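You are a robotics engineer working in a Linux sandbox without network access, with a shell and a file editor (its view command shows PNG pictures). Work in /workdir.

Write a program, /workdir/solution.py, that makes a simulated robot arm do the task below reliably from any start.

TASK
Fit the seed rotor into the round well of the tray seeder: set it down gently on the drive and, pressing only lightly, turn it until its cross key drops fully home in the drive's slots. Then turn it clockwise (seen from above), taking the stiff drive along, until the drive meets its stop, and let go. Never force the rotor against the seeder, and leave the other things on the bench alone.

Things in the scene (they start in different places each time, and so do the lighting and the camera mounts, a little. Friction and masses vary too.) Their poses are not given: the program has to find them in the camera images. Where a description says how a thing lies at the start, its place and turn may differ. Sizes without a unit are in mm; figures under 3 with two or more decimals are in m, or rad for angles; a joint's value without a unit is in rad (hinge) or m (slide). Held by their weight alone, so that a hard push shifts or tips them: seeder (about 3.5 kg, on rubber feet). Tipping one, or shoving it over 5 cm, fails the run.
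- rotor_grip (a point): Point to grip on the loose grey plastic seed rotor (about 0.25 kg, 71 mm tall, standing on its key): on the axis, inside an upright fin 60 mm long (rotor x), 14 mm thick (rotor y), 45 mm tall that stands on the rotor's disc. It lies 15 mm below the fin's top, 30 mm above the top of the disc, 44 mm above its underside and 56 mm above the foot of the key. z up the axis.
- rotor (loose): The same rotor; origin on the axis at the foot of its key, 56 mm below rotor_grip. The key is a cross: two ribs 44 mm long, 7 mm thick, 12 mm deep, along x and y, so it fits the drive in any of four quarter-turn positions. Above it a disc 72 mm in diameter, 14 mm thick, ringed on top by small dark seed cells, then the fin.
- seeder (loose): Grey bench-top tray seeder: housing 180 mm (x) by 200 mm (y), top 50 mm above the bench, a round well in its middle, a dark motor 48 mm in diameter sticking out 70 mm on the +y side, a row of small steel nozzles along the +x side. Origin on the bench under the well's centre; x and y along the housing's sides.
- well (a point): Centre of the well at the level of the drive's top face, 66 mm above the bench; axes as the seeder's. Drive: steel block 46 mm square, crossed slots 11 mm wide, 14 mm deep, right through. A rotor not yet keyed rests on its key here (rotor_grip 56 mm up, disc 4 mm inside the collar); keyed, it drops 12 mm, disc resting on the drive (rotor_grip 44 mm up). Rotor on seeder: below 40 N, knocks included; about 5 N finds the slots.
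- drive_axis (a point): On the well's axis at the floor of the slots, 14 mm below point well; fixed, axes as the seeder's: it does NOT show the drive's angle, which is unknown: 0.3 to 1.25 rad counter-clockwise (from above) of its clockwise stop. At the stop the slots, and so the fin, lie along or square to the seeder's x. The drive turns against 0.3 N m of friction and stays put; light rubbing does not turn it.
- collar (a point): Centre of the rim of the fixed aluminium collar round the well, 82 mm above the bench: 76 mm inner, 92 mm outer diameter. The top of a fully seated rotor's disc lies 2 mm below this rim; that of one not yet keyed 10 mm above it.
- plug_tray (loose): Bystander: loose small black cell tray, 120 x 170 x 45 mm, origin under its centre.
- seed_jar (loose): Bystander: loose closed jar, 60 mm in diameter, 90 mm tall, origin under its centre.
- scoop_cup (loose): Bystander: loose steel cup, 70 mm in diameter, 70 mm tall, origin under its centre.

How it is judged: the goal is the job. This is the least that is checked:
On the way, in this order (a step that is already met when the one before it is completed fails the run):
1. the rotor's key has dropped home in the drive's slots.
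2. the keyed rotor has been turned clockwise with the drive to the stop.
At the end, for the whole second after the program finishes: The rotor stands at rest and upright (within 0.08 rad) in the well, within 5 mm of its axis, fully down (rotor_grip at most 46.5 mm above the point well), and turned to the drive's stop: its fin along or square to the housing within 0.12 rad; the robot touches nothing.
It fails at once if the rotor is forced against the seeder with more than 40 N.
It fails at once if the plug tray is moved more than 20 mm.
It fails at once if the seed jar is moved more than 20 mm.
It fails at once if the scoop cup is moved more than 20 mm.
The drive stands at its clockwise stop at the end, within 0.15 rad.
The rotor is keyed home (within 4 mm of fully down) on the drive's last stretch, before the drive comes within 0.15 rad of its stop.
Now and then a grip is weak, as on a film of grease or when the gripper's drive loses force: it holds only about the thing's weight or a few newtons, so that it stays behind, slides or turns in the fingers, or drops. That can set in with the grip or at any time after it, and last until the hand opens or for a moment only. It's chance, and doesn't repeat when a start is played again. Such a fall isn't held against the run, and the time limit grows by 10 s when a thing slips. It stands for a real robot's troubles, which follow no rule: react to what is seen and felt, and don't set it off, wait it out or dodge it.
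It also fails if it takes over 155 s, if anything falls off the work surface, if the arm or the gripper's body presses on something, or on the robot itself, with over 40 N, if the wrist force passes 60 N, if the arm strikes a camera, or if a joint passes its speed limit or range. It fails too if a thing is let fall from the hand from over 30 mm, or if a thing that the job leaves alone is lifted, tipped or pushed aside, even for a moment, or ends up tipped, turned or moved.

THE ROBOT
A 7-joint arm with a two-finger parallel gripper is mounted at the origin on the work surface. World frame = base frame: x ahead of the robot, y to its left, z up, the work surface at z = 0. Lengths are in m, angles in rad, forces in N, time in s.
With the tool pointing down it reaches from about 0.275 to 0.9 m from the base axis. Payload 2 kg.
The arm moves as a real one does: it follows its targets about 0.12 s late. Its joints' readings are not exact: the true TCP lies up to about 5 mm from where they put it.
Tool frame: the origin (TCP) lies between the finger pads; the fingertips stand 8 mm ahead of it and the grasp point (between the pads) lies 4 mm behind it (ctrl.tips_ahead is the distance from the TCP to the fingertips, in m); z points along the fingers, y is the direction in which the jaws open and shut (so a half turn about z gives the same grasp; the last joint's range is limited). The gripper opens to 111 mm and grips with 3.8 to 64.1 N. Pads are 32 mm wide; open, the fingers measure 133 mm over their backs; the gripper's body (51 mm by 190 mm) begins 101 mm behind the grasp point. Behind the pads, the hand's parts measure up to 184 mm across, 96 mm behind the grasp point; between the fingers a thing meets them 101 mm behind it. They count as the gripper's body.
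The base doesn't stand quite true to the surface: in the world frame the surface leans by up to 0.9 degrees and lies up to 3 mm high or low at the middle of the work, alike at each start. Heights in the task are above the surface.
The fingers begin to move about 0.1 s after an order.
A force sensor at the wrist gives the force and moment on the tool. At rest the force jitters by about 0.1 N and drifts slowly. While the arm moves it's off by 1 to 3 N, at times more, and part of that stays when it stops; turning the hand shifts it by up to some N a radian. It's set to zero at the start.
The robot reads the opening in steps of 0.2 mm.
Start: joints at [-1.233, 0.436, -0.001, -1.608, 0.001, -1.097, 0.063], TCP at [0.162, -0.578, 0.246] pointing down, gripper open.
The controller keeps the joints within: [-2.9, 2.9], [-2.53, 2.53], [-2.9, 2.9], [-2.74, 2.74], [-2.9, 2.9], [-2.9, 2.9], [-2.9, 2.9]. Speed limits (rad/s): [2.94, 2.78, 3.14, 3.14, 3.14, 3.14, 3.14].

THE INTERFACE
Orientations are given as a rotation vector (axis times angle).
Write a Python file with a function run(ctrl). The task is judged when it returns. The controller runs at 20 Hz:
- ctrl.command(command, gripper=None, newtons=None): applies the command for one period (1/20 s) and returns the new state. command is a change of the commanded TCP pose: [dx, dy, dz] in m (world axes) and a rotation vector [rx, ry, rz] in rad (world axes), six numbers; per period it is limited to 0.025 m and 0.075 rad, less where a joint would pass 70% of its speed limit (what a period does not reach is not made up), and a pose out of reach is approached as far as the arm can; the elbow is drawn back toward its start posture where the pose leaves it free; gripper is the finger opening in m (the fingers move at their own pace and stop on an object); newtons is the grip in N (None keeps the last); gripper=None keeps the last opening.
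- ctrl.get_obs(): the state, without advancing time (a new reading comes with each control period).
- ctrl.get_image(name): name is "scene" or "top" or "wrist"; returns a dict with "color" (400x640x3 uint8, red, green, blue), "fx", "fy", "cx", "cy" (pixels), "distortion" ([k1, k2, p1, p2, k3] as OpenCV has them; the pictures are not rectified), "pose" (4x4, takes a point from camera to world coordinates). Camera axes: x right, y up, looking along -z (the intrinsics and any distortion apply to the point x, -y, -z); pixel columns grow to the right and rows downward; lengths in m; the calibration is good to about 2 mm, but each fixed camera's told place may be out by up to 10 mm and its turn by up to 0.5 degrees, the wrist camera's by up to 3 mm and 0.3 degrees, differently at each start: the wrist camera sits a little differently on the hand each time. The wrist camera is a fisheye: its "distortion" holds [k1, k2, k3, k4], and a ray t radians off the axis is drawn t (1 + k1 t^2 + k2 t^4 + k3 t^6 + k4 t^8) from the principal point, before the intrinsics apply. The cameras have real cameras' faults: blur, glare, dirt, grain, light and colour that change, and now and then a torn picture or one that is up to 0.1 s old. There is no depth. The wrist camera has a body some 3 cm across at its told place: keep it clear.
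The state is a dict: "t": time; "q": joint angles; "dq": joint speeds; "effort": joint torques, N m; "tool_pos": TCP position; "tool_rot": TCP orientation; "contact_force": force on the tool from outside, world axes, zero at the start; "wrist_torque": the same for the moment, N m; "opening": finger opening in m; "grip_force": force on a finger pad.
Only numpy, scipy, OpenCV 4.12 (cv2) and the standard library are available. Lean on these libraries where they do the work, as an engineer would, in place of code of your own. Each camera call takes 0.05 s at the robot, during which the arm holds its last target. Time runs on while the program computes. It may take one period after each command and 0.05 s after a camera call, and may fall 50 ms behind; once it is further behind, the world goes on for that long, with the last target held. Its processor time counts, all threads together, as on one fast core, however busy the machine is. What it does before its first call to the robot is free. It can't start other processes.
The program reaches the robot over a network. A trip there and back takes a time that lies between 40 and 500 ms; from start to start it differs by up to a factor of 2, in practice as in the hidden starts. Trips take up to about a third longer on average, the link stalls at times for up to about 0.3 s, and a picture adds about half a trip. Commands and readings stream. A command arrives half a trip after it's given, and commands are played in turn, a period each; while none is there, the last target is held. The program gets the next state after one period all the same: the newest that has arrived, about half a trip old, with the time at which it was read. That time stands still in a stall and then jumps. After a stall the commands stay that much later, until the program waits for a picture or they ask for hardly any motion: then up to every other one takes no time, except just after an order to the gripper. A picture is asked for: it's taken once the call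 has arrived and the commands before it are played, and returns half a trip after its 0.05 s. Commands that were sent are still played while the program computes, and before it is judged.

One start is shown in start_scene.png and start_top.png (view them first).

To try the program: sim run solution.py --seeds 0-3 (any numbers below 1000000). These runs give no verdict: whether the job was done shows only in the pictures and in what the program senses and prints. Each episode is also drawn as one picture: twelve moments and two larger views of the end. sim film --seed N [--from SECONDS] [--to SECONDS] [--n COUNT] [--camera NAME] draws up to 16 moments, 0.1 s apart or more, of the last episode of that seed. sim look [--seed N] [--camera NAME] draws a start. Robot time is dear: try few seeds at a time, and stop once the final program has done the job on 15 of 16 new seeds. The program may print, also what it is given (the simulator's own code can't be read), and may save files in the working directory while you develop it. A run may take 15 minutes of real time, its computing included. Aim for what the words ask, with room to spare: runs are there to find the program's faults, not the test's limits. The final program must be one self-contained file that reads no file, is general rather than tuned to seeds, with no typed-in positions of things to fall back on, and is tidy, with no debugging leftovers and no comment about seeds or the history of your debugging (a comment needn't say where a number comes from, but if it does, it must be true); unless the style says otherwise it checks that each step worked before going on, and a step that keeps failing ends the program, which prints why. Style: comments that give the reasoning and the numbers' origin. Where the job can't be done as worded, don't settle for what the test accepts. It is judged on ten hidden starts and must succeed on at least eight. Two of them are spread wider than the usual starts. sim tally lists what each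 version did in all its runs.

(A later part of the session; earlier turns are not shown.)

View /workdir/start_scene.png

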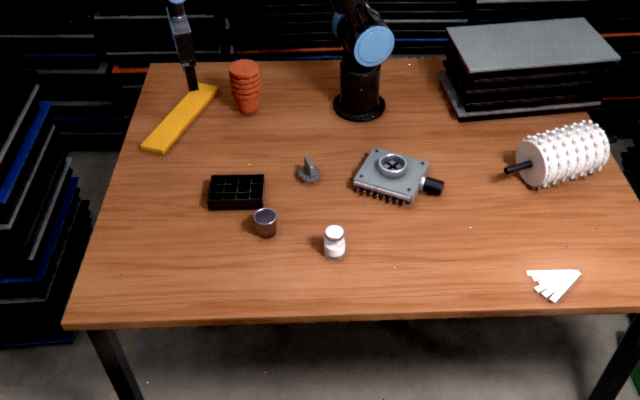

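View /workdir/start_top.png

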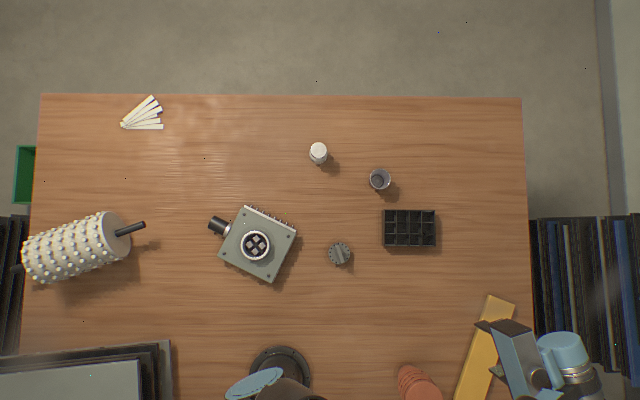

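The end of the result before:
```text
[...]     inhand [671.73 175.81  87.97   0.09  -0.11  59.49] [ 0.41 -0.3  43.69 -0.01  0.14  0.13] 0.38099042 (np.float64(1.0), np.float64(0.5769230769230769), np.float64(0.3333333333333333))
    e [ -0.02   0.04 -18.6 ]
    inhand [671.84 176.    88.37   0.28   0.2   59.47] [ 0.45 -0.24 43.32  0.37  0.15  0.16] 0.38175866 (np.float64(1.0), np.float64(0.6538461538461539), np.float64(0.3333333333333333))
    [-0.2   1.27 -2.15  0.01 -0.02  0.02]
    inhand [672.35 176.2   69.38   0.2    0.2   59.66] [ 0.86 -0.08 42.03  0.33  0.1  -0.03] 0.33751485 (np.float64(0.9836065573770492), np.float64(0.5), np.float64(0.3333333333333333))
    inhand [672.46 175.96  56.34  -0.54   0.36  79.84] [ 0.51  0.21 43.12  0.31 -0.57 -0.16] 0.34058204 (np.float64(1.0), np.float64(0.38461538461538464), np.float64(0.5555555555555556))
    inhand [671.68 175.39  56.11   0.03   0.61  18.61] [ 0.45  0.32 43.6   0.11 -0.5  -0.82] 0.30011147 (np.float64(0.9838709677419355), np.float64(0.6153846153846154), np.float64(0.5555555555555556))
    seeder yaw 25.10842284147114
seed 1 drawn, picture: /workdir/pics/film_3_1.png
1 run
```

```bash
cd /workdir; python3 -c "
import pickle,cv2,numpy as np
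from scipy.spatial.transform import Rotation as R
np.set_printoptions(precision=2,suppress=True,linewidth=170)
ims,log=pickle.load(open('d/p2.pkl','rb'))
print([round(i['obs']['t'],2) for i in ims])
im=[ims[i]['color'][...,::-1] for i in (1,2,3,4,6,9,10,12)]
cv2.imwrite('m.png',np.vstack([np.hstack(im[i:i+2]) for i in range(0,8,2)]))
for k,(p,y,o,tag) in enumerate(log):
  if tag and k%(4 if tag in('grip','stop','down','drop','search') else 7)==0: print(tag,'%.2f z %.2f'%(o['t'],p[2]*1e3),(o['tool_pos']-p)*1000,'y %.3f %.3f'%(y,np.arctan2(*R.from_rotvec(o['tool_rot']).as_matrix()[[1,0],0])-y),o['contact_force'],o['wrist_torque'],'%.1f %.1f'%(o['opening']*1e3,o['grip_force']))
"
```

View /workdir/m.png

```text
[0.44, 5.38, 8.9, 12.73, 16.89, 21.22, 23.85, 26.08, 30.75, 32.23, 46.97, 59.27, 72.56, 78.06]
grip 21.25 z 44.47 [ 0.3  -0.46  0.81] y 1.222 0.000 [ 0.09  0.84 -0.08] [ 0.01 -0.01  0.  ] 49.9 0.0
grip 21.38 z 44.47 [ 0.16 -0.39  0.47] y 1.222 0.000 [-0.12  0.78  0.11] [ 0.02 -0.    0.01] 49.9 0.0
grip 21.62 z 44.47 [ 0.11 -0.35  0.33] y 1.222 0.000 [-0.31  1.16  0.36] [ 0.01 -0.01  0.01] 49.9 0.0
grip 21.77 z 44.47 [ 0.27 -0.45  0.36] y 1.222 -0.000 [-0.16  1.06  0.35] [ 0.02 -0.    0.01] 42.0 0.0
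grip 22.06 z 44.47 [ 0.28 -0.86  0.47] y 1.222 -0.000 [-1.05  0.4   2.14] [-0.19  0.06 -0.  ] 13.9 39.8
grip 22.27 z 44.47 [ 0.28 -0.79  0.46] y 1.222 -0.000 [-0.39 -0.16  2.74] [-0.31 -0.01 -0.  ] 13.9 39.8
grip 22.48 z 44.47 [ 0.29 -0.66  0.45] y 1.222 -0.000 [-0.45 -0.1   3.21] [-0.36 -0.03  0.  ] 13.9 39.8
grip 22.68 z 44.47 [ 0.28 -0.64  0.44] y 1.222 -0.000 [-0.37 -0.55  3.92] [-0.43 -0.08 -0.01] 13.9 39.8
grip 22.83 z 44.47 [ 0.27 -0.57  0.43] y 1.222 -0.000 [-0.29 -0.49  4.32] [-0.41 -0.1  -0.01] 13.9 39.8
grip 23.01 z 44.47 [ 0.26 -0.56  0.42] y 1.222 0.000 [-0.13 -0.53  4.79] [-0.45 -0.12 -0.01] 13.9 39.8
lift 23.98 z 49.02 [ 0.23 -0.56 -4.14] y 1.222 0.000 [-0.08 -1.04  5.49] [-0.53 -0.15 -0.01] 13.9 39.8
lift 24.32 z 88.28 [  0.22  -0.55 -43.4 ] y 1.222 0.000 [ 0.18 -0.39  5.41] [-0.46 -0.21 -0.01] 13.9 39.8
lift 24.66 z 137.01 [ -1.14   0.46 -75.82] y 1.222 0.000 [-0.23  1.43 -3.18] [-0.01 -0.04  0.02] 13.9 39.8
lift 25.07 z 154.47 [  0.29  -0.48 -35.58] y 1.222 -0.000 [ 0.11  0.84 -1.91] [ 0.   -0.01  0.02] 13.9 39.8
lift 25.43 z 154.47 [ 0.32 -0.55 -1.77] y 1.222 -0.000 [-0.51  1.1  -1.34] [-0.   -0.    0.01] 13.9 39.8
carry 26.41 z 154.47 [ -5.87 -16.92   0.31] y 1.214 0.007 [ 0.08  1.01 -2.31] [-0.   -0.01  0.01] 13.9 39.8
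carry 26.76 z 154.47 [-21.46 -60.7    0.4 ] y 1.194 0.025 [-0.24  0.75 -2.  ] [ 0.01 -0.01  0.01] 13.9 39.8
carry 27.06 z 154.47 [ -39.71 -110.62   -0.42] y 1.164 0.046 [-0.45  1.2  -1.93] [-0.04  0.    0.01] 13.9 39.8
carry 27.48 z 154.47 [ -49.92 -137.83    0.38] y 1.129 0.057 [-0.77  0.81 -2.53] [-0.02  0.02  0.01] 13.9 39.8
carry 27.81 z 154.47 [ -53.62 -149.03    1.34] y 1.094 0.061 [-1.34  0.25 -1.76] [-0.02 -0.    0.02] 13.9 39.8
carry 28.17 z 154.47 [ -47.27 -131.2     1.34] y 1.065 0.054 [-0.1   1.59 -2.25] [ 0.01 -0.02 -0.  ] 13.9 39.8
carry 28.52 z 154.47 [-34.34 -94.74   1.22] y 1.046 0.040 [ 0.81  0.93 -1.15] [ 0.03 -0.02  0.02] 13.9 39.8
carry 28.87 z 154.47 [-16.22 -43.82   0.97] y 1.041 0.019 [ 0.22  1.02 -1.54] [ 0.04 -0.02  0.01] 13.9 39.8
carry 29.17 z 154.47 [ -3.86 -10.89   0.17] y 1.041 0.005 [-0.05  1.56 -2.03] [ 0.05 -0.03  0.01] 13.9 39.8
carry 29.56 z 134.07 [-0.13 -0.63 20.63] y 1.041 -0.000 [ 0.27  1.   -1.98] [ 0.01 -0.02  0.01] 13.9 39.8
carry 29.86 z 131.37 [ 0.97  0.08 21.23] y 1.041 0.000 [ 0.63  1.06 -0.77] [ 0.02 -0.04  0.01] 13.9 39.8
carry 30.93 z 131.37 [ 0.05 -0.53  0.29] y 1.041 -0.000 [ 0.25  1.44 -2.07] [ 0.02 -0.01  0.01] 13.9 39.8
carry 31.31 z 131.37 [ 0.06 -0.51  0.28] y 1.041 -0.000 [ 0.04  1.2  -2.21] [-0.   -0.01  0.02] 13.9 39.8
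down 32.28 z 131.37 [ 0.09 -0.42  0.31] y 1.041 -0.000 [-0.06  1.34 -2.23] [ 0.01 -0.02  0.02] 13.9 39.8
down 32.43 z 131.37 [ 0.09 -0.43  0.31] y 1.041 -0.000 [-0.23  1.36 -2.13] [ 0.01 -0.02  0.01] 13.9 39.8
down 32.67 z 131.37 [ 0.08 -0.43  0.3 ] y 1.041 -0.000 [-0.15  1.23 -2.  ] [ 0.01 -0.01  0.01] 13.9 39.8
down 32.88 z 130.77 [ 0.06 -0.44  0.89] y 1.041 -0.000 [-0.36  1.28 -1.91] [ 0.   -0.01  0.02] 13.9 39.8
down 33.06 z 129.97 [ 0.05 -0.39  1.64] y 1.041 0.000 [-0.11  1.1  -1.99] [ 0.01 -0.02  0.02] 13.9 39.8
down 33.19 z 129.17 [ 0.05 -0.44  2.46] y 1.041 -0.000 [-0.16  1.24 -2.08] [ 0.   -0.02  0.01] 13.9 39.8
down 33.49 z 128.37 [ 0.16 -0.4   3.03] y 1.041 -0.000 [-0.38  1.15 -2.05] [ 0.01 -0.01  0.01] 13.9 39.8
down 33.66 z 127.57 [ 0.3  -0.36  3.6 ] y 1.041 -0.000 [-0.21  1.21 -2.  ] [ 0.01 -0.01  0.01] 13.9 39.8
down 33.88 z 126.77 [ 0.11 -0.41  2.77] y 1.041 -0.000 [-0.58  0.84 -2.26] [ 0.   -0.02  0.02] 13.9 39.8
down 34.06 z 125.97 [ 0.07 -0.43  2.7 ] y 1.041 -0.000 [ 0.03  0.93 -1.99] [ 0.01 -0.01  0.01] 13.9 39.8
down 34.29 z 125.17 [ 0.07 -0.44  2.54] y 1.041 -0.000 [-0.1   0.81 -1.82] [ 0.01 -0.02  0.01] 13.9 39.8
down 34.48 z 124.37 [ 0.06 -0.44  2.55] y 1.041 -0.000 [-0.11  0.7  -1.81] [ 0.01 -0.02  0.01] 13.9 39.8
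down 34.63 z 123.57 [ 0.06 -0.44  2.74] y 1.041 -0.000 [-0.41  1.   -1.28] [ 0.01 -0.02  0.01] 13.9 39.8
down 34.84 z 122.77 [ 0.06 -0.44  2.72] y 1.041 -0.000 [-0.1   0.65 -1.82] [ 0.01 -0.02  0.  ] 13.9 39.8
down 35.05 z 121.97 [ 0.06 -0.44  2.68] y 1.041 -0.000 [-0.18  0.75 -1.91] [ 0.01 -0.02  0.02] 13.9 39.8
down 35.27 z 121.17 [ 0.06 -0.43  2.58] y 1.041 -0.000 [-0.14  1.05 -1.65] [ 0.01 -0.02  0.02] 13.9 39.8
down 35.48 z 120.37 [ 0.07 -0.44  2.58] y 1.041 -0.000 [-0.26  0.98 -1.63] [ 0.01 -0.01  0.02] 13.9 39.8
down 35.65 z 119.57 [ 0.06 -0.43  2.67] y 1.041 -0.000 [-0.38  0.72 -1.94] [ 0.01 -0.02  0.01] 13.9 39.8
down 35.88 z 119.22 [ 0.05 -0.43  2.15] y 1.041 -0.000 [-0.26  1.11 -1.67] [ 0.02 -0.02  0.01] 13.9 39.8
down 36.05 z 119.02 [ 0.06 -0.43  1.66] y 1.041 -0.000 [-0.3   0.94 -1.67] [ 0.01 -0.02  0.02] 13.9 39.8
down 36.27 z 118.82 [ 0.05 -0.43  1.  ] y 1.041 -0.000 [-0.43  1.09 -1.79] [ 0.01 -0.02  0.02] 13.9 39.8
down 36.48 z 118.62 [ 0.06 -0.43  0.84] y 1.041 -0.000 [-0.31  1.1  -1.86] [ 0.01 -0.02  0.02] 13.9 39.8
down 36.62 z 118.42 [ 0.07 -0.42  0.93] y 1.041 -0.000 [-0.43  1.02 -1.94] [ 0.01 -0.02  0.02] 13.9 39.8
down 36.85 z 118.22 [ 0.05 -0.44  0.85] y 1.041 -0.000 [-0.07  0.99 -1.74] [ 0.01 -0.02  0.01] 13.9 39.8
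down 37.05 z 118.02 [ 0.06 -0.43  0.87] y 1.041 -0.000 [-0.18  0.77 -1.64] [ 0.01 -0.02  0.02] 13.9 39.8
down 37.17 z 117.82 [ 0.05 -0.43  0.94] y 1.041 -0.000 [-0.05  0.88 -1.74] [ 0.01 -0.02  0.01] 13.9 39.8
down 37.47 z 117.62 [ 0.06 -0.44  0.85] y 1.041 -0.000 [-0.26  0.76 -1.73] [ 0.01 -0.02  0.01] 13.9 39.8
down 37.67 z 117.42 [ 0.06 -0.43  0.84] y 1.041 -0.000 [-0.02  0.99 -1.91] [ 0.01 -0.02  0.01] 13.9 39.8
down 37.87 z 117.22 [ 0.05 -0.44  0.86] y 1.041 -0.000 [-0.33  0.81 -2.12] [ 0.01 -0.02  0.01] 13.9 39.8
down 38.08 z 117.02 [ 0.06 -0.43  0.82] y 1.041 -0.000 [-0.11  0.97 -1.83] [ 0.   -0.01  0.01] 13.9 39.8
down 38.28 z 116.82 [ 0.06 -0.43  0.82] y 1.041 -0.000 [ 0.11  0.86 -1.74] [ 0.   -0.03  0.01] 13.9 39.8
down 38.41 z 116.62 [ 0.06 -0.43  0.9 ] y 1.041 -0.000 [ 0.19  0.88 -1.87] [ 0.01 -0.03  0.01] 13.9 39.8
down 38.69 z 116.42 [ 0.06 -0.43  0.82] y 1.041 -0.000 [ 0.21  0.91 -2.06] [ 0.02 -0.02  0.01] 13.9 39.8
down 38.87 z 116.22 [ 0.05 -0.44  0.89] y 1.041 -0.000 [ 0.07  1.07 -2.12] [ 0.01 -0.02  0.01] 13.9 39.8
down 38.92 z 116.02 [ 0.06 -0.43  1.06] y 1.041 -0.000 [-0.    0.99 -1.95] [ 0.01 -0.02  0.01] 13.9 39.8
down 39.27 z 115.82 [ 0.04 -0.44  0.8 ] y 1.041 -0.000 [ 0.06  0.92 -1.93] [ 0.01 -0.02  0.01] 13.9 39.8
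down 39.42 z 115.62 [ 0.05 -0.44  0.98] y 1.041 -0.000 [ 0.03  0.98 -1.96] [ 0.01 -0.01  0.02] 13.9 39.8
down 39.68 z 115.42 [ 0.05 -0.42  0.91] y 1.041 -0.000 [ 0.06  1.11 -1.67] [ 0.01 -0.01  0.02] 13.9 39.8
down 39.83 z 115.22 [ 0.02 -0.43  0.82] y 1.041 -0.000 [-0.01  1.01 -1.77] [ 0.01 -0.02  0.02] 13.9 39.8
down 40.05 z 115.02 [ 0.04 -0.42  0.81] y 1.041 -0.000 [-0.15  1.04 -1.79] [ 0.02 -0.02  0.01] 13.9 39.8
down 40.29 z 114.82 [ 0.08 -0.46  0.85] y 1.041 0.000 [-0.34  1.03 -1.8 ] [ 0.01 -0.02  0.01] 13.9 39.8
down 40.45 z 114.62 [ 0.09 -0.47  0.88] y 1.041 0.000 [-0.47  1.18 -1.93] [ 0.01 -0.02  0.02] 13.9 39.8
down 40.61 z 114.42 [ 0.08 -0.45  0.9 ] y 1.041 0.000 [-0.17  1.   -1.76] [ 0.01 -0.02  0.02] 13.9 39.8
down 40.85 z 114.22 [ 0.07 -0.45  0.86] y 1.041 0.000 [-0.21  1.14 -1.89] [ 0.02 -0.02  0.01] 13.9 39.8
down 41.08 z 114.02 [ 0.06 -0.45  0.86] y 1.041 0.000 [ 0.15  0.95 -1.88] [ 0.01 -0.02  0.02] 13.9 39.8
down 41.26 z 113.82 [ 0.08 -0.45  0.89] y 1.041 0.000 [ 0.01  0.97 -1.73] [ 0.01 -0.02  0.02] 13.9 39.8
down 41.46 z 113.62 [ 0.07 -0.44  0.84] y 1.041 0.000 [-0.11  1.02 -1.3 ] [ 0.02 -0.02  0.02] 13.9 39.8
down 41.66 z 113.42 [ 0.06 -0.44  0.85] y 1.041 0.000 [-0.23  1.35 -1.97] [ 0.01 -0.03  0.01] 13.9 39.8
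down 41.88 z 113.22 [ 0.06 -0.43  0.84] y 1.041 0.000 [-0.09  0.92 -1.57] [ 0.01 -0.02  0.01] 13.9 39.8
down 42.08 z 113.02 [ 0.07 -0.42  0.83] y 1.041 0.000 [-0.14  1.13 -1.51] [ 0.01 -0.02  0.02] 13.9 39.8
down 42.29 z 112.82 [ 0.06 -0.42  0.83] y 1.041 0.000 [-0.25  1.01 -1.5 ] [ 0.01 -0.02  0.01] 13.9 39.8
down 42.48 z 112.62 [ 0.07 -0.41  0.83] y 1.041 0.000 [-0.36  1.2  -1.6 ] [ 0.01 -0.02  0.02] 13.9 39.8
down 42.64 z 112.42 [ 0.06 -0.41  0.83] y 1.041 0.000 [-0.2   1.09 -1.82] [ 0.01 -0.02  0.02] 13.9 39.8
down 42.88 z 112.22 [ 0.06 -0.4   0.8 ] y 1.041 0.000 [-0.32  0.87 -2.07] [ 0.01 -0.02  0.02] 13.9 39.8
down 43.08 z 112.02 [ 0.06 -0.39  0.82] y 1.041 0.000 [-0.3  1.  -1.8] [ 0.01 -0.02  0.01] 13.9 39.8
down 43.27 z 111.82 [ 0.06 -0.38  0.84] y 1.041 0.000 [-0.34  1.14 -1.77] [ 0.01 -0.02  0.02] 13.9 39.8
down 43.42 z 111.62 [ 0.06 -0.39  0.87] y 1.041 -0.000 [-0.2   1.09 -1.9 ] [ 0.02 -0.02  0.01] 13.9 39.8
down 43.59 z 111.42 [ 0.05 -0.38  0.9 ] y 1.041 -0.000 [-0.26  1.   -1.84] [ 0.01 -0.02  0.01] 13.9 39.8
down 43.88 z 111.22 [ 0.06 -0.37  0.82] y 1.041 -0.000 [-0.27  0.76 -1.86] [ 0.   -0.02  0.01] 13.9 39.8
down 44.06 z 111.02 [ 0.06 -0.37  0.84] y 1.041 -0.000 [-0.06  0.7  -1.87] [ 0.01 -0.02  0.01] 13.9 39.8
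down 44.27 z 110.82 [ 0.05 -0.35  0.83] y 1.041 0.000 [-0.4   0.91 -1.74] [ 0.01 -0.01  0.01] 13.9 39.8
down 44.47 z 110.62 [ 0.13 -0.43  0.96] y 1.041 -0.000 [-0.41  1.28 -0.74] [0.04 0.02 0.02] 13.9 39.8
down 44.67 z 110.42 [ 0.22 -0.49  1.1 ] y 1.041 -0.000 [-0.81  1.2   1.29] [0.07 0.11 0.01] 13.9 39.8
down 44.88 z 110.32 [ 0.23 -0.49  1.14] y 1.041 -0.000 [-1.45  0.98  3.63] [0.07 0.28 0.02] 13.9 39.8
down 45.08 z 110.32 [ 0.24 -0.49  1.1 ] y 1.041 -0.000 [-2.    1.21  6.13] [0.08 0.38 0.02] 13.9 39.8
down 45.20 z 110.32 [ 0.24 -0.5   1.1 ] y 1.041 -0.000 [-2.14  1.12  7.09] [0.06 0.42 0.02] 13.9 39.8
down 45.44 z 110.32 [ 0.24 -0.49  1.08] y 1.041 -0.000 [-2.34  0.99  7.52] [0.07 0.45 0.02] 13.9 39.8
down 45.62 z 110.32 [ 0.24 -0.5   1.08] y 1.041 -0.000 [-2.37  0.77  7.4 ] [0.08 0.46 0.02] 13.9 39.8
down 45.84 z 110.32 [ 0.24 -0.5   1.08] y 1.041 -0.000 [-2.31  0.8   7.49] [0.07 0.45 0.02] 13.9 39.8
down 46.05 z 110.32 [ 0.24 -0.5   1.08] y 1.041 -0.000 [-2.25  1.12  7.54] [0.08 0.45 0.03] 13.9 39.8
down 46.26 z 110.32 [ 0.24 -0.49  1.08] y 1.041 -0.000 [-2.31  1.01  7.28] [0.08 0.45 0.03] 13.9 39.8
search 47.17 z 110.32 [ 0.23 -0.49  1.08] y 1.061 -0.020 [-2.03  1.11  7.49] [0.07 0.45 0.02] 13.9 39.8
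search 47.38 z 110.32 [ 0.22 -0.49  1.09] y 1.081 -0.040 [-2.19  0.92  7.54] [0.07 0.45 0.02] 13.9 39.8
search 47.52 z 110.32 [ 0.22 -0.53  1.07] y 1.101 -0.058 [-1.95  1.23  8.02] [ 0.13  0.39 -0.  ] 13.9 39.8
search 47.77 z 110.32 [ 0.72 -0.75  0.96] y 1.121 -0.055 [-2.95  1.22 14.82] [ 0.02  0.55 -0.01] 13.9 39.8
search 47.93 z 110.32 [ 1.   -0.87  0.95] y 1.141 -0.059 [-1.66  0.51 14.41] [ 0.01  0.3  -0.02] 13.9 39.8
search 48.17 z 110.32 [ 1.3  -1.    0.96] y 1.161 -0.055 [-1.12  0.42 13.74] [-0.05  0.17 -0.04] 13.9 39.8
search 48.33 z 110.32 [ 1.32 -1.08  0.94] y 1.181 -0.061 [-1.21  0.16 14.  ] [-0.08  0.15 -0.05] 13.9 39.8
search 48.57 z 110.32 [ 1.33 -1.17  0.93] y 1.201 -0.057 [-1.46 -0.35 13.83] [-0.12  0.14 -0.05] 13.9 39.8
search 48.76 z 110.32 [ 1.33 -1.22  0.92] y 1.221 -0.058 [-1.31  0.11 13.45] [-0.13  0.14 -0.05] 13.9 39.8
search 48.94 z 110.32 [ 1.34 -1.24  0.9 ] y 1.241 -0.060 [-1.45 -0.29 13.62] [-0.13  0.11 -0.05] 13.9 39.8
search 49.16 z 110.32 [ 1.35 -1.23  0.86] y 1.261 -0.058 [-0.96 -0.5  13.49] [-0.1   0.1  -0.05] 13.9 39.8
search 49.36 z 110.32 [ 1.37 -1.19  0.84] y 1.281 -0.058 [-1.07 -0.15 12.74] [-0.08  0.1  -0.05] 13.9 39.8
search 49.51 z 110.32 [ 1.38 -1.15  0.79] y 1.301 -0.063 [-0.92 -0.43 12.59] [-0.05  0.08 -0.05] 13.9 39.8
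search 49.76 z 110.32 [ 1.4  -1.08  0.73] y 1.321 -0.058 [-0.95 -0.47 12.44] [-0.01  0.05 -0.05] 13.9 39.8
search 49.93 z 110.32 [ 1.41 -1.06  0.69] y 1.341 -0.063 [-0.58 -0.09 12.05] [ 0.    0.03 -0.05] 13.9 39.8
search 50.14 z 110.32 [ 1.41 -1.07  0.62] y 1.361 -0.063 [-0.59 -0.15 11.74] [-0.04 -0.04 -0.04] 13.9 39.8
search 50.35 z 110.32 [ 1.42 -1.15  0.52] y 1.381 -0.062 [-0.52 -0.1  10.72] [-0.05 -0.09 -0.04] 13.9 39.8
search 50.54 z 110.32 [ 1.41 -1.18  0.38] y 1.391 -0.053 [-0.13 -0.09  9.79] [-0.07 -0.16 -0.05] 13.9 39.8
search 50.75 z 110.32 [-0.25 -0.84 -0.86] y 1.391 -0.031 [-0.61  0.36 -2.02] [-0.01  0.04  0.01] 13.9 39.8
search 50.96 z 110.32 [-0.5  -0.28 -1.14] y 1.391 -0.010 [ 0.04  1.06 -1.46] [ 0.01 -0.03  0.01] 13.9 39.8
search 51.11 z 110.32 [-0.45 -0.53 -0.56] y 1.391 -0.001 [-0.23  1.14 -1.82] [ 0.03 -0.02  0.01] 13.9 39.8
search 51.38 z 110.32 [ 0.11 -1.01  0.28] y 1.391 -0.000 [-0.42  1.06 -1.84] [-0.   -0.02  0.01] 13.9 39.8
search 51.53 z 110.32 [ 0.16 -0.56  0.67] y 1.391 0.000 [-0.16  0.7  -2.02] [ 0.   -0.02  0.02] 13.9 39.8
search 51.77 z 110.32 [ 0.28 -0.34  1.16] y 1.391 0.000 [ 0.02  1.37 -1.98] [ 0.01 -0.02  0.01] 13.9 39.8
search 51.96 z 110.32 [ 0.19 -0.4   0.78] y 1.391 0.000 [-0.55  1.14 -1.9 ] [ 0.01 -0.02  0.  ] 13.9 39.8
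drop 52.17 z 109.52 [ 0.06 -0.44  1.15] y 1.391 -0.000 [-0.38  0.8  -2.18] [ 0.01 -0.02  0.01] 13.9 39.8
drop 52.35 z 108.72 [ 0.07 -0.42  1.95] y 1.391 -0.000 [-0.24  0.9  -2.02] [ 0.   -0.02  0.01] 13.9 39.8
drop 52.56 z 107.92 [ 0.05 -0.44  2.69] y 1.391 -0.000 [-0.23  1.   -1.81] [ 0.01 -0.03  0.01] 13.9 39.8
drop 52.73 z 107.12 [-0.31 -0.56  2.84] y 1.391 -0.000 [-0.32  1.05 -1.85] [ 0.01 -0.01  0.01] 13.9 39.8
drop 52.98 z 106.32 [-0.06 -0.48  2.63] y 1.391 -0.000 [-0.41  0.99 -1.6 ] [ 0.01 -0.01  0.01] 13.9 39.8
drop 53.13 z 105.52 [ 0.06 -0.44  2.86] y 1.391 -0.000 [-0.39  1.1  -1.78] [ 0.01 -0.02  0.01] 13.9 39.8
drop 53.37 z 104.72 [ 0.18 -0.4   2.77] y 1.391 -0.000 [-0.62  1.08 -1.74] [ 0.01 -0.02  0.02] 13.9 39.8
drop 53.58 z 103.92 [ 0.27 -0.36  2.78] y 1.391 -0.000 [-0.58  0.96 -1.71] [ 0.01 -0.02  0.02] 13.9 39.8
drop 53.77 z 103.12 [ 0.37 -0.34  2.86] y 1.391 -0.000 [-0.69  1.01 -1.64] [ 0.01 -0.01  0.02] 13.9 39.8
drop 53.97 z 102.32 [ 0.37 -0.33  2.86] y 1.391 -0.000 [-0.39  0.88 -1.72] [ 0.01 -0.02  0.01] 13.9 39.8
drop 54.14 z 101.52 [ 0.15 -0.41  2.84] y 1.391 -0.000 [-0.5   0.79 -1.71] [ 0.01 -0.01  0.02] 13.9 39.8
drop 54.37 z 101.17 [ 0.08 -0.42  2.25] y 1.391 -0.000 [-0.62  0.93 -1.89] [ 0.01 -0.01  0.01] 13.9 39.8
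drop 54.52 z 100.97 [ 0.07 -0.44  1.8 ] y 1.391 -0.000 [-0.55  0.94 -2.04] [ 0.   -0.02  0.01] 13.9 39.8
drop 54.77 z 100.77 [ 0.07 -0.43  1.  ] y 1.391 -0.000 [-0.12  1.01 -1.97] [ 0.01 -0.02  0.  ] 13.9 39.8
drop 54.91 z 100.57 [ 0.01 -0.47  0.81] y 1.391 -0.000 [-0.12  0.91 -1.87] [ 0.01 -0.02  0.01] 13.9 39.8
drop 55.17 z 100.37 [-0.02 -0.44  0.8 ] y 1.391 0.000 [-0.15  1.3  -1.97] [ 0.01 -0.01  0.01] 13.9 39.8
drop 55.36 z 100.17 [-0.06 -0.48  0.78] y 1.391 -0.000 [-0.06  1.04 -1.95] [ 0.01 -0.02  0.01] 13.9 39.8
drop 55.58 z 99.97 [-0.1  -0.48  0.72] y 1.391 0.000 [-0.12  1.12 -1.96] [ 0.   -0.02  0.01] 13.9 39.8
drop 55.67 z 99.77 [-0.11 -0.47  0.85] y 1.391 0.000 [-0.32  1.1  -1.88] [ 0.01 -0.02  0.02] 13.9 39.8
drop 55.97 z 99.57 [-0.14 -0.5   0.69] y 1.391 -0.000 [-0.35  1.29 -1.84] [ 0.01 -0.02  0.02] 13.9 39.8
drop 56.10 z 99.37 [-0.14 -0.49  0.76] y 1.391 0.000 [-0.31  1.11 -2.02] [ 0.01 -0.02  0.01] 13.9 39.8
drop 56.34 z 99.17 [-0.14 -0.5   0.73] y 1.391 0.000 [-0.41  1.14 -1.79] [ 0.01 -0.01  0.01] 13.9 39.8
drop 56.52 z 98.97 [-0.06 -0.48  0.79] y 1.391 -0.000 [-0.44  1.22 -2.19] [ 0.   -0.01  0.01] 13.9 39.8
drop 56.77 z 98.77 [ 0.05 -0.44  0.86] y 1.391 -0.000 [-0.18  1.21 -1.12] [0.   0.01 0.01] 13.9 39.8
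drop 56.96 z 98.57 [ 0.13 -0.44  1.03] y 1.391 -0.000 [-0.87  1.02  0.14] [0.   0.07 0.01] 13.9 39.8
drop 57.17 z 98.37 [ 0.17 -0.44  1.18] y 1.391 -0.000 [-1.4   1.29  2.46] [-0.01  0.18  0.01] 13.9 39.8
drop 57.36 z 98.37 [ 0.23 -0.44  1.13] y 1.391 -0.000 [-2.1   1.26  5.56] [-0.01  0.31  0.01] 13.9 39.8
drop 57.49 z 98.37 [ 0.23 -0.44  1.1 ] y 1.391 0.000 [-2.41  1.17  6.62] [-0.    0.37  0.01] 13.9 39.8
drop 57.77 z 98.37 [ 0.23 -0.43  1.09] y 1.391 0.000 [-2.67  1.43  7.7 ] [-0.    0.45  0.01] 13.9 39.8
drop 57.98 z 98.37 [ 0.25 -0.43  1.1 ] y 1.391 0.000 [-2.58  1.46  7.8 ] [0.   0.45 0.01] 13.9 39.8
drop 58.16 z 98.37 [ 0.24 -0.43  1.09] y 1.391 0.000 [-2.77  1.11  7.88] [-0.01  0.45  0.01] 13.9 39.8
drop 58.38 z 98.37 [ 0.24 -0.42  1.09] y 1.391 0.000 [-2.71  1.36  7.63] [-0.01  0.46  0.01] 13.9 39.8
drop 58.55 z 98.37 [ 0.24 -0.43  1.1 ] y 1.391 0.000 [-2.72  1.42  7.74] [-0.01  0.46  0.01] 13.9 39.8
turn 59.48 z 98.78 [ 0.24 -0.43  0.68] y 1.391 0.000 [-2.82  1.52  7.9 ] [-0.01  0.47  0.01] 13.9 39.8
turn 59.83 z 99.37 [ 0.24 -0.43  0.09] y 1.391 0.000 [-2.65  1.25  7.73] [-0.01  0.48  0.  ] 13.9 39.8
turn 60.12 z 99.37 [ 0.39 -0.42  0.14] y 1.378 0.013 [-1.55  1.41  4.28] [-0.04  0.24  0.01] 13.9 39.8
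turn 60.50 z 99.37 [ 0.44 -0.41  0.16] y 1.291 0.100 [-1.13  0.84  3.41] [-0.09  0.12  0.01] 13.9 39.8
turn 60.85 z 99.37 [-0.03 -0.47  0.25] y 1.203 0.133 [-0.37  0.39 -0.55] [-0.11  0.01  0.03] 13.9 39.8
turn 61.18 z 99.37 [-0.23 -1.16  0.27] y 1.116 0.150 [-1.78 -1.51  0.44] [-0.65  0.26  0.32] 13.9 39.8
turn 61.54 z 99.37 [-0.25 -1.09  0.28] y 1.028 0.148 [-3.04 -3.58  1.57] [-1.02  0.52  0.33] 13.9 39.8
turn 61.93 z 99.37 [-0.27 -1.06  0.29] y 0.941 0.146 [-2.96 -3.05  1.88] [-1.05  0.59  0.32] 13.9 39.8
turn 62.27 z 99.37 [-0.29 -1.    0.3 ] y 0.853 0.148 [-3.21 -3.4   2.16] [-1.04  0.61  0.32] 13.9 39.8
turn 62.63 z 99.37 [-0.3  -0.97  0.32] y 0.766 0.146 [-2.88 -3.02  2.04] [-1.04  0.63  0.33] 13.9 39.8
turn 62.98 z 99.37 [-0.32 -0.93  0.33] y 0.678 0.148 [-2.81 -3.27  2.17] [-1.02  0.65  0.32] 13.9 39.8
turn 63.31 z 99.37 [-0.31 -0.89  0.35] y 0.591 0.152 [-2.54 -3.62  2.58] [-1.    0.65  0.32] 13.9 39.8
turn 63.67 z 99.37 [-0.32 -0.84  0.35] y 0.503 0.148 [-3.17 -3.32  2.75] [-0.98  0.66  0.32] 13.9 39.8
stop 63.98 z 99.37 [-0.32 -0.79  0.37] y 0.462 0.114 [-3.53 -3.15  2.7 ] [-0.98  0.7   0.33] 13.9 39.8
stop 64.08 z 99.37 [-0.33 -0.76  0.38] y 0.457 0.094 [-2.91 -3.09  2.52] [-0.97  0.69  0.32] 13.9 39.8
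stop 64.39 z 99.37 [-0.35 -0.71  0.38] y 0.453 0.022 [-3.44 -2.91  3.75] [-0.92  0.71  0.31] 13.9 39.8
stop 64.55 z 99.37 [-0.32 -0.64  0.3 ] y 0.448 0.014 [-4.79 -3.76  9.18] [-1.11  1.05  0.32] 13.9 39.8
stop 64.76 z 99.37 [-0.28 -0.62  0.29] y 0.443 0.014 [-5.18 -3.76  9.22] [-1.13  1.09  0.32] 13.9 39.8
stop 64.97 z 99.37 [-0.29 -0.61  0.29] y 0.438 0.013 [-4.22 -3.42  8.76] [-1.11  0.94  0.32] 13.9 39.8
stop 65.17 z 99.37 [-0.28 -0.62  0.3 ] y 0.433 0.013 [-4.34 -3.41  8.61] [-1.09  0.93  0.32] 13.9 39.8
stop 65.38 z 99.37 [-0.28 -0.6   0.3 ] y 0.429 0.013 [-4.23 -3.37  8.45] [-1.11  0.93  0.32] 13.9 39.8
stop 65.56 z 99.37 [-0.28 -0.6   0.3 ] y 0.424 0.014 [-4.12 -3.41  8.36] [-1.1   0.93  0.33] 13.9 39.8
stop 65.78 z 99.37 [-0.27 -0.59  0.3 ] y 0.419 0.013 [-4.42 -3.44  8.47] [-1.09  0.93  0.31] 13.9 39.8
stop 65.99 z 99.37 [-0.27 -0.59  0.31] y 0.414 0.013 [-4.51 -3.95  8.72] [-1.09  0.92  0.31] 13.9 39.8
stop 66.16 z 99.37 [-0.26 -0.58  0.31] y 0.409 0.014 [-4.46 -3.49  8.53] [-1.09  0.92  0.31] 13.9 39.8
stop 66.35 z 99.37 [-0.25 -0.58  0.31] y 0.405 0.014 [-4.26 -3.37  8.66] [-1.07  0.92  0.32] 13.9 39.8
stop 66.58 z 99.37 [-0.25 -0.57  0.31] y 0.400 0.013 [-4.4  -3.55  8.73] [-1.08  0.92  0.33] 13.9 39.8
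stop 66.78 z 99.37 [-0.25 -0.57  0.3 ] y 0.395 0.013 [-4.29 -3.17  8.48] [-1.07  0.92  0.33] 13.9 39.8
stop 66.97 z 99.37 [-0.25 -0.57  0.3 ] y 0.390 0.013 [-4.81 -3.4   8.25] [-1.07  0.92  0.31] 13.9 39.8
stop 67.19 z 99.37 [-0.24 -0.56  0.31] y 0.385 0.013 [-4.31 -3.36  8.45] [-1.07  0.92  0.32] 13.9 39.8
stop 67.36 z 99.37 [-0.25 -0.56  0.3 ] y 0.381 0.013 [-4.57 -3.62  8.5 ] [-1.08  0.91  0.32] 13.9 39.8
stop 67.57 z 99.37 [-0.24 -0.55  0.31] y 0.376 0.013 [-4.4  -3.44  8.56] [-1.07  0.91  0.32] 13.9 39.8
stop 67.70 z 99.37 [-0.23 -0.55  0.32] y 0.371 0.015 [-4.54 -3.29  8.51] [-1.07  0.91  0.31] 13.9 39.8
stop 67.94 z 99.37 [-0.23 -0.55  0.31] y 0.366 0.014 [-4.22 -3.67  8.58] [-1.06  0.91  0.32] 13.9 39.8
stop 68.08 z 99.37 [-0.24 -0.54  0.31] y 0.361 0.015 [-4.31 -3.44  8.59] [-1.07  0.9   0.32] 13.9 39.8
stop 68.38 z 99.37 [-0.22 -0.53  0.31] y 0.357 0.013 [-4.26 -3.19  8.46] [-1.07  0.89  0.32] 13.9 39.8
stop 68.58 z 99.37 [-0.22 -0.54  0.31] y 0.352 0.013 [-4.25 -3.31  8.55] [-1.07  0.9   0.32] 13.9 39.8
stop 68.75 z 99.37 [-0.23 -0.53  0.3 ] y 0.347 0.014 [-4.26 -3.48  8.45] [-1.06  0.9   0.31] 13.9 39.8
stop 68.97 z 99.37 [-0.22 -0.53  0.31] y 0.342 0.013 [-4.4  -3.39  8.62] [-1.06  0.9   0.31] 13.9 39.8
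stop 69.17 z 99.37 [-0.22 -0.53  0.31] y 0.337 0.013 [-4.37 -3.42  8.64] [-1.06  0.89  0.31] 13.9 39.8
stop 69.34 z 99.37 [-0.21 -0.52  0.32] y 0.333 0.014 [-4.3  -3.77  8.8 ] [-1.06  0.88  0.32] 13.9 39.8
stop 69.48 z 99.37 [-0.21 -0.53  0.31] y 0.328 0.015 [-4.48 -3.66  8.78] [-1.06  0.89  0.31] 13.9 39.8
stop 69.78 z 99.37 [-0.21 -0.52  0.3 ] y 0.323 0.013 [-4.47 -3.37  8.77] [-1.06  0.89  0.32] 13.9 39.8
stop 69.98 z 99.37 [-0.21 -0.51  0.31] y 0.318 0.013 [-4.39 -3.53  8.91] [-1.06  0.89  0.32] 13.9 39.8
stop 70.18 z 99.37 [-0.19 -0.49  0.32] y 0.313 0.014 [-4.07 -3.7   8.53] [-1.05  0.88  0.47] 13.9 39.9
stop 70.37 z 99.37 [-0.18 -0.47  0.32] y 0.309 0.015 [-4.38 -3.67  8.6 ] [-1.05  0.88  0.61] 13.9 39.9
stop 70.55 z 99.37 [-0.17 -0.45  0.33] y 0.307 0.012 [-4.2  -3.55  8.55] [-1.04  0.87  0.74] 13.9 39.9
stop 70.74 z 99.37 [-0.16 -0.44  0.34] y 0.307 0.009 [-4.39 -3.54  8.25] [-1.05  0.86  0.88] 13.9 40.0
stop 70.97 z 99.37 [-0.15 -0.43  0.33] y 0.307 0.004 [-4.32 -3.81  8.22] [-1.04  0.85  1.01] 13.9 40.1
stop 71.16 z 99.37 [-0.15 -0.42  0.33] y 0.307 0.003 [-4.2  -3.48  8.38] [-1.06  0.85  1.05] 13.9 40.2
stop 71.38 z 99.37 [-0.14 -0.43  0.33] y 0.307 0.003 [-4.4  -3.53  8.25] [-1.04  0.86  1.04] 13.9 40.2
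stop 71.54 z 99.37 [-0.15 -0.42  0.33] y 0.307 0.003 [-4.2  -3.63  8.51] [-1.04  0.85  1.05] 13.9 40.2
stop 71.78 z 99.37 [-0.15 -0.42  0.33] y 0.307 0.003 [-4.52 -3.57  8.25] [-1.04  0.85  1.04] 13.9 40.2
back 72.72 z 99.37 [-0.15 -0.43  0.33] y 0.319 -0.009 [-4.22 -3.52  8.61] [-1.03  0.84  1.05] 13.9 40.2
back 73.07 z 99.37 [-0.16 -0.41  0.33] y 0.347 -0.037 [-4.06 -3.45  8.53] [-1.03  0.85  1.04] 13.9 40.2
back 73.38 z 99.37 [-0.21 -0.47  0.32] y 0.375 -0.048 [-3.96 -3.42  8.33] [-1.06  0.88  0.33] 13.9 39.8
back 73.69 z 99.37 [-0.02 -0.38  0.29] y 0.387 -0.038 [-3.45 -2.96  7.73] [-1.01  0.75  0.03] 13.9 39.8
back 74.10 z 99.37 [ 0.4  -0.02  0.27] y 0.387 -0.007 [-2.81 -2.35  6.63] [-0.85  0.53  0.02] 13.9 39.8
back 74.47 z 99.37 [0.44 0.02 0.27] y 0.387 -0.003 [-2.6  -2.26  6.59] [-0.83  0.51  0.01] 13.9 39.8
back 74.78 z 99.37 [0.45 0.03 0.27] y 0.387 -0.003 [-2.75 -2.05  6.5 ] [-0.8   0.52  0.01] 13.9 39.8
back 75.17 z 99.37 [1.39 0.92 0.17] y 0.387 -0.003 [0.82 1.24 0.59] [ 0.03 -0.05  0.01] 25.7 0.0
back 75.49 z 99.37 [ 0.36  0.6  -0.32] y 0.387 -0.001 [0.22 0.68 0.61] [ 0.01 -0.02  0.01] 49.9 0.0
back 75.87 z 99.37 [ 0.16 -0.32  0.31] y 0.387 -0.000 [0.39 1.36 0.41] [ 0.01 -0.02  0.01] 49.9 0.0
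back 76.12 z 103.39 [ 0.07 -0.35 -3.69] y 0.387 0.000 [0.29 0.86 0.49] [ 0.01 -0.01  0.01] 49.9 0.0
back 76.57 z 134.58 [  0.04  -0.57 -34.84] y 0.387 0.000 [0.24 0.97 0.51] [ 0.01 -0.02  0.01] 49.9 0.0
back 76.89 z 158.92 [ -0.6   -0.99 -46.98] y 0.387 0.000 [0.62 0.73 0.3 ] [ 0.01 -0.02  0.01] 49.9 0.0
back 77.27 z 159.37 [ 0.34 -0.1  -9.63] y 0.387 0.000 [-0.06  0.7   0.62] [ 0.01 -0.02  0.01] 49.9 0.0
```

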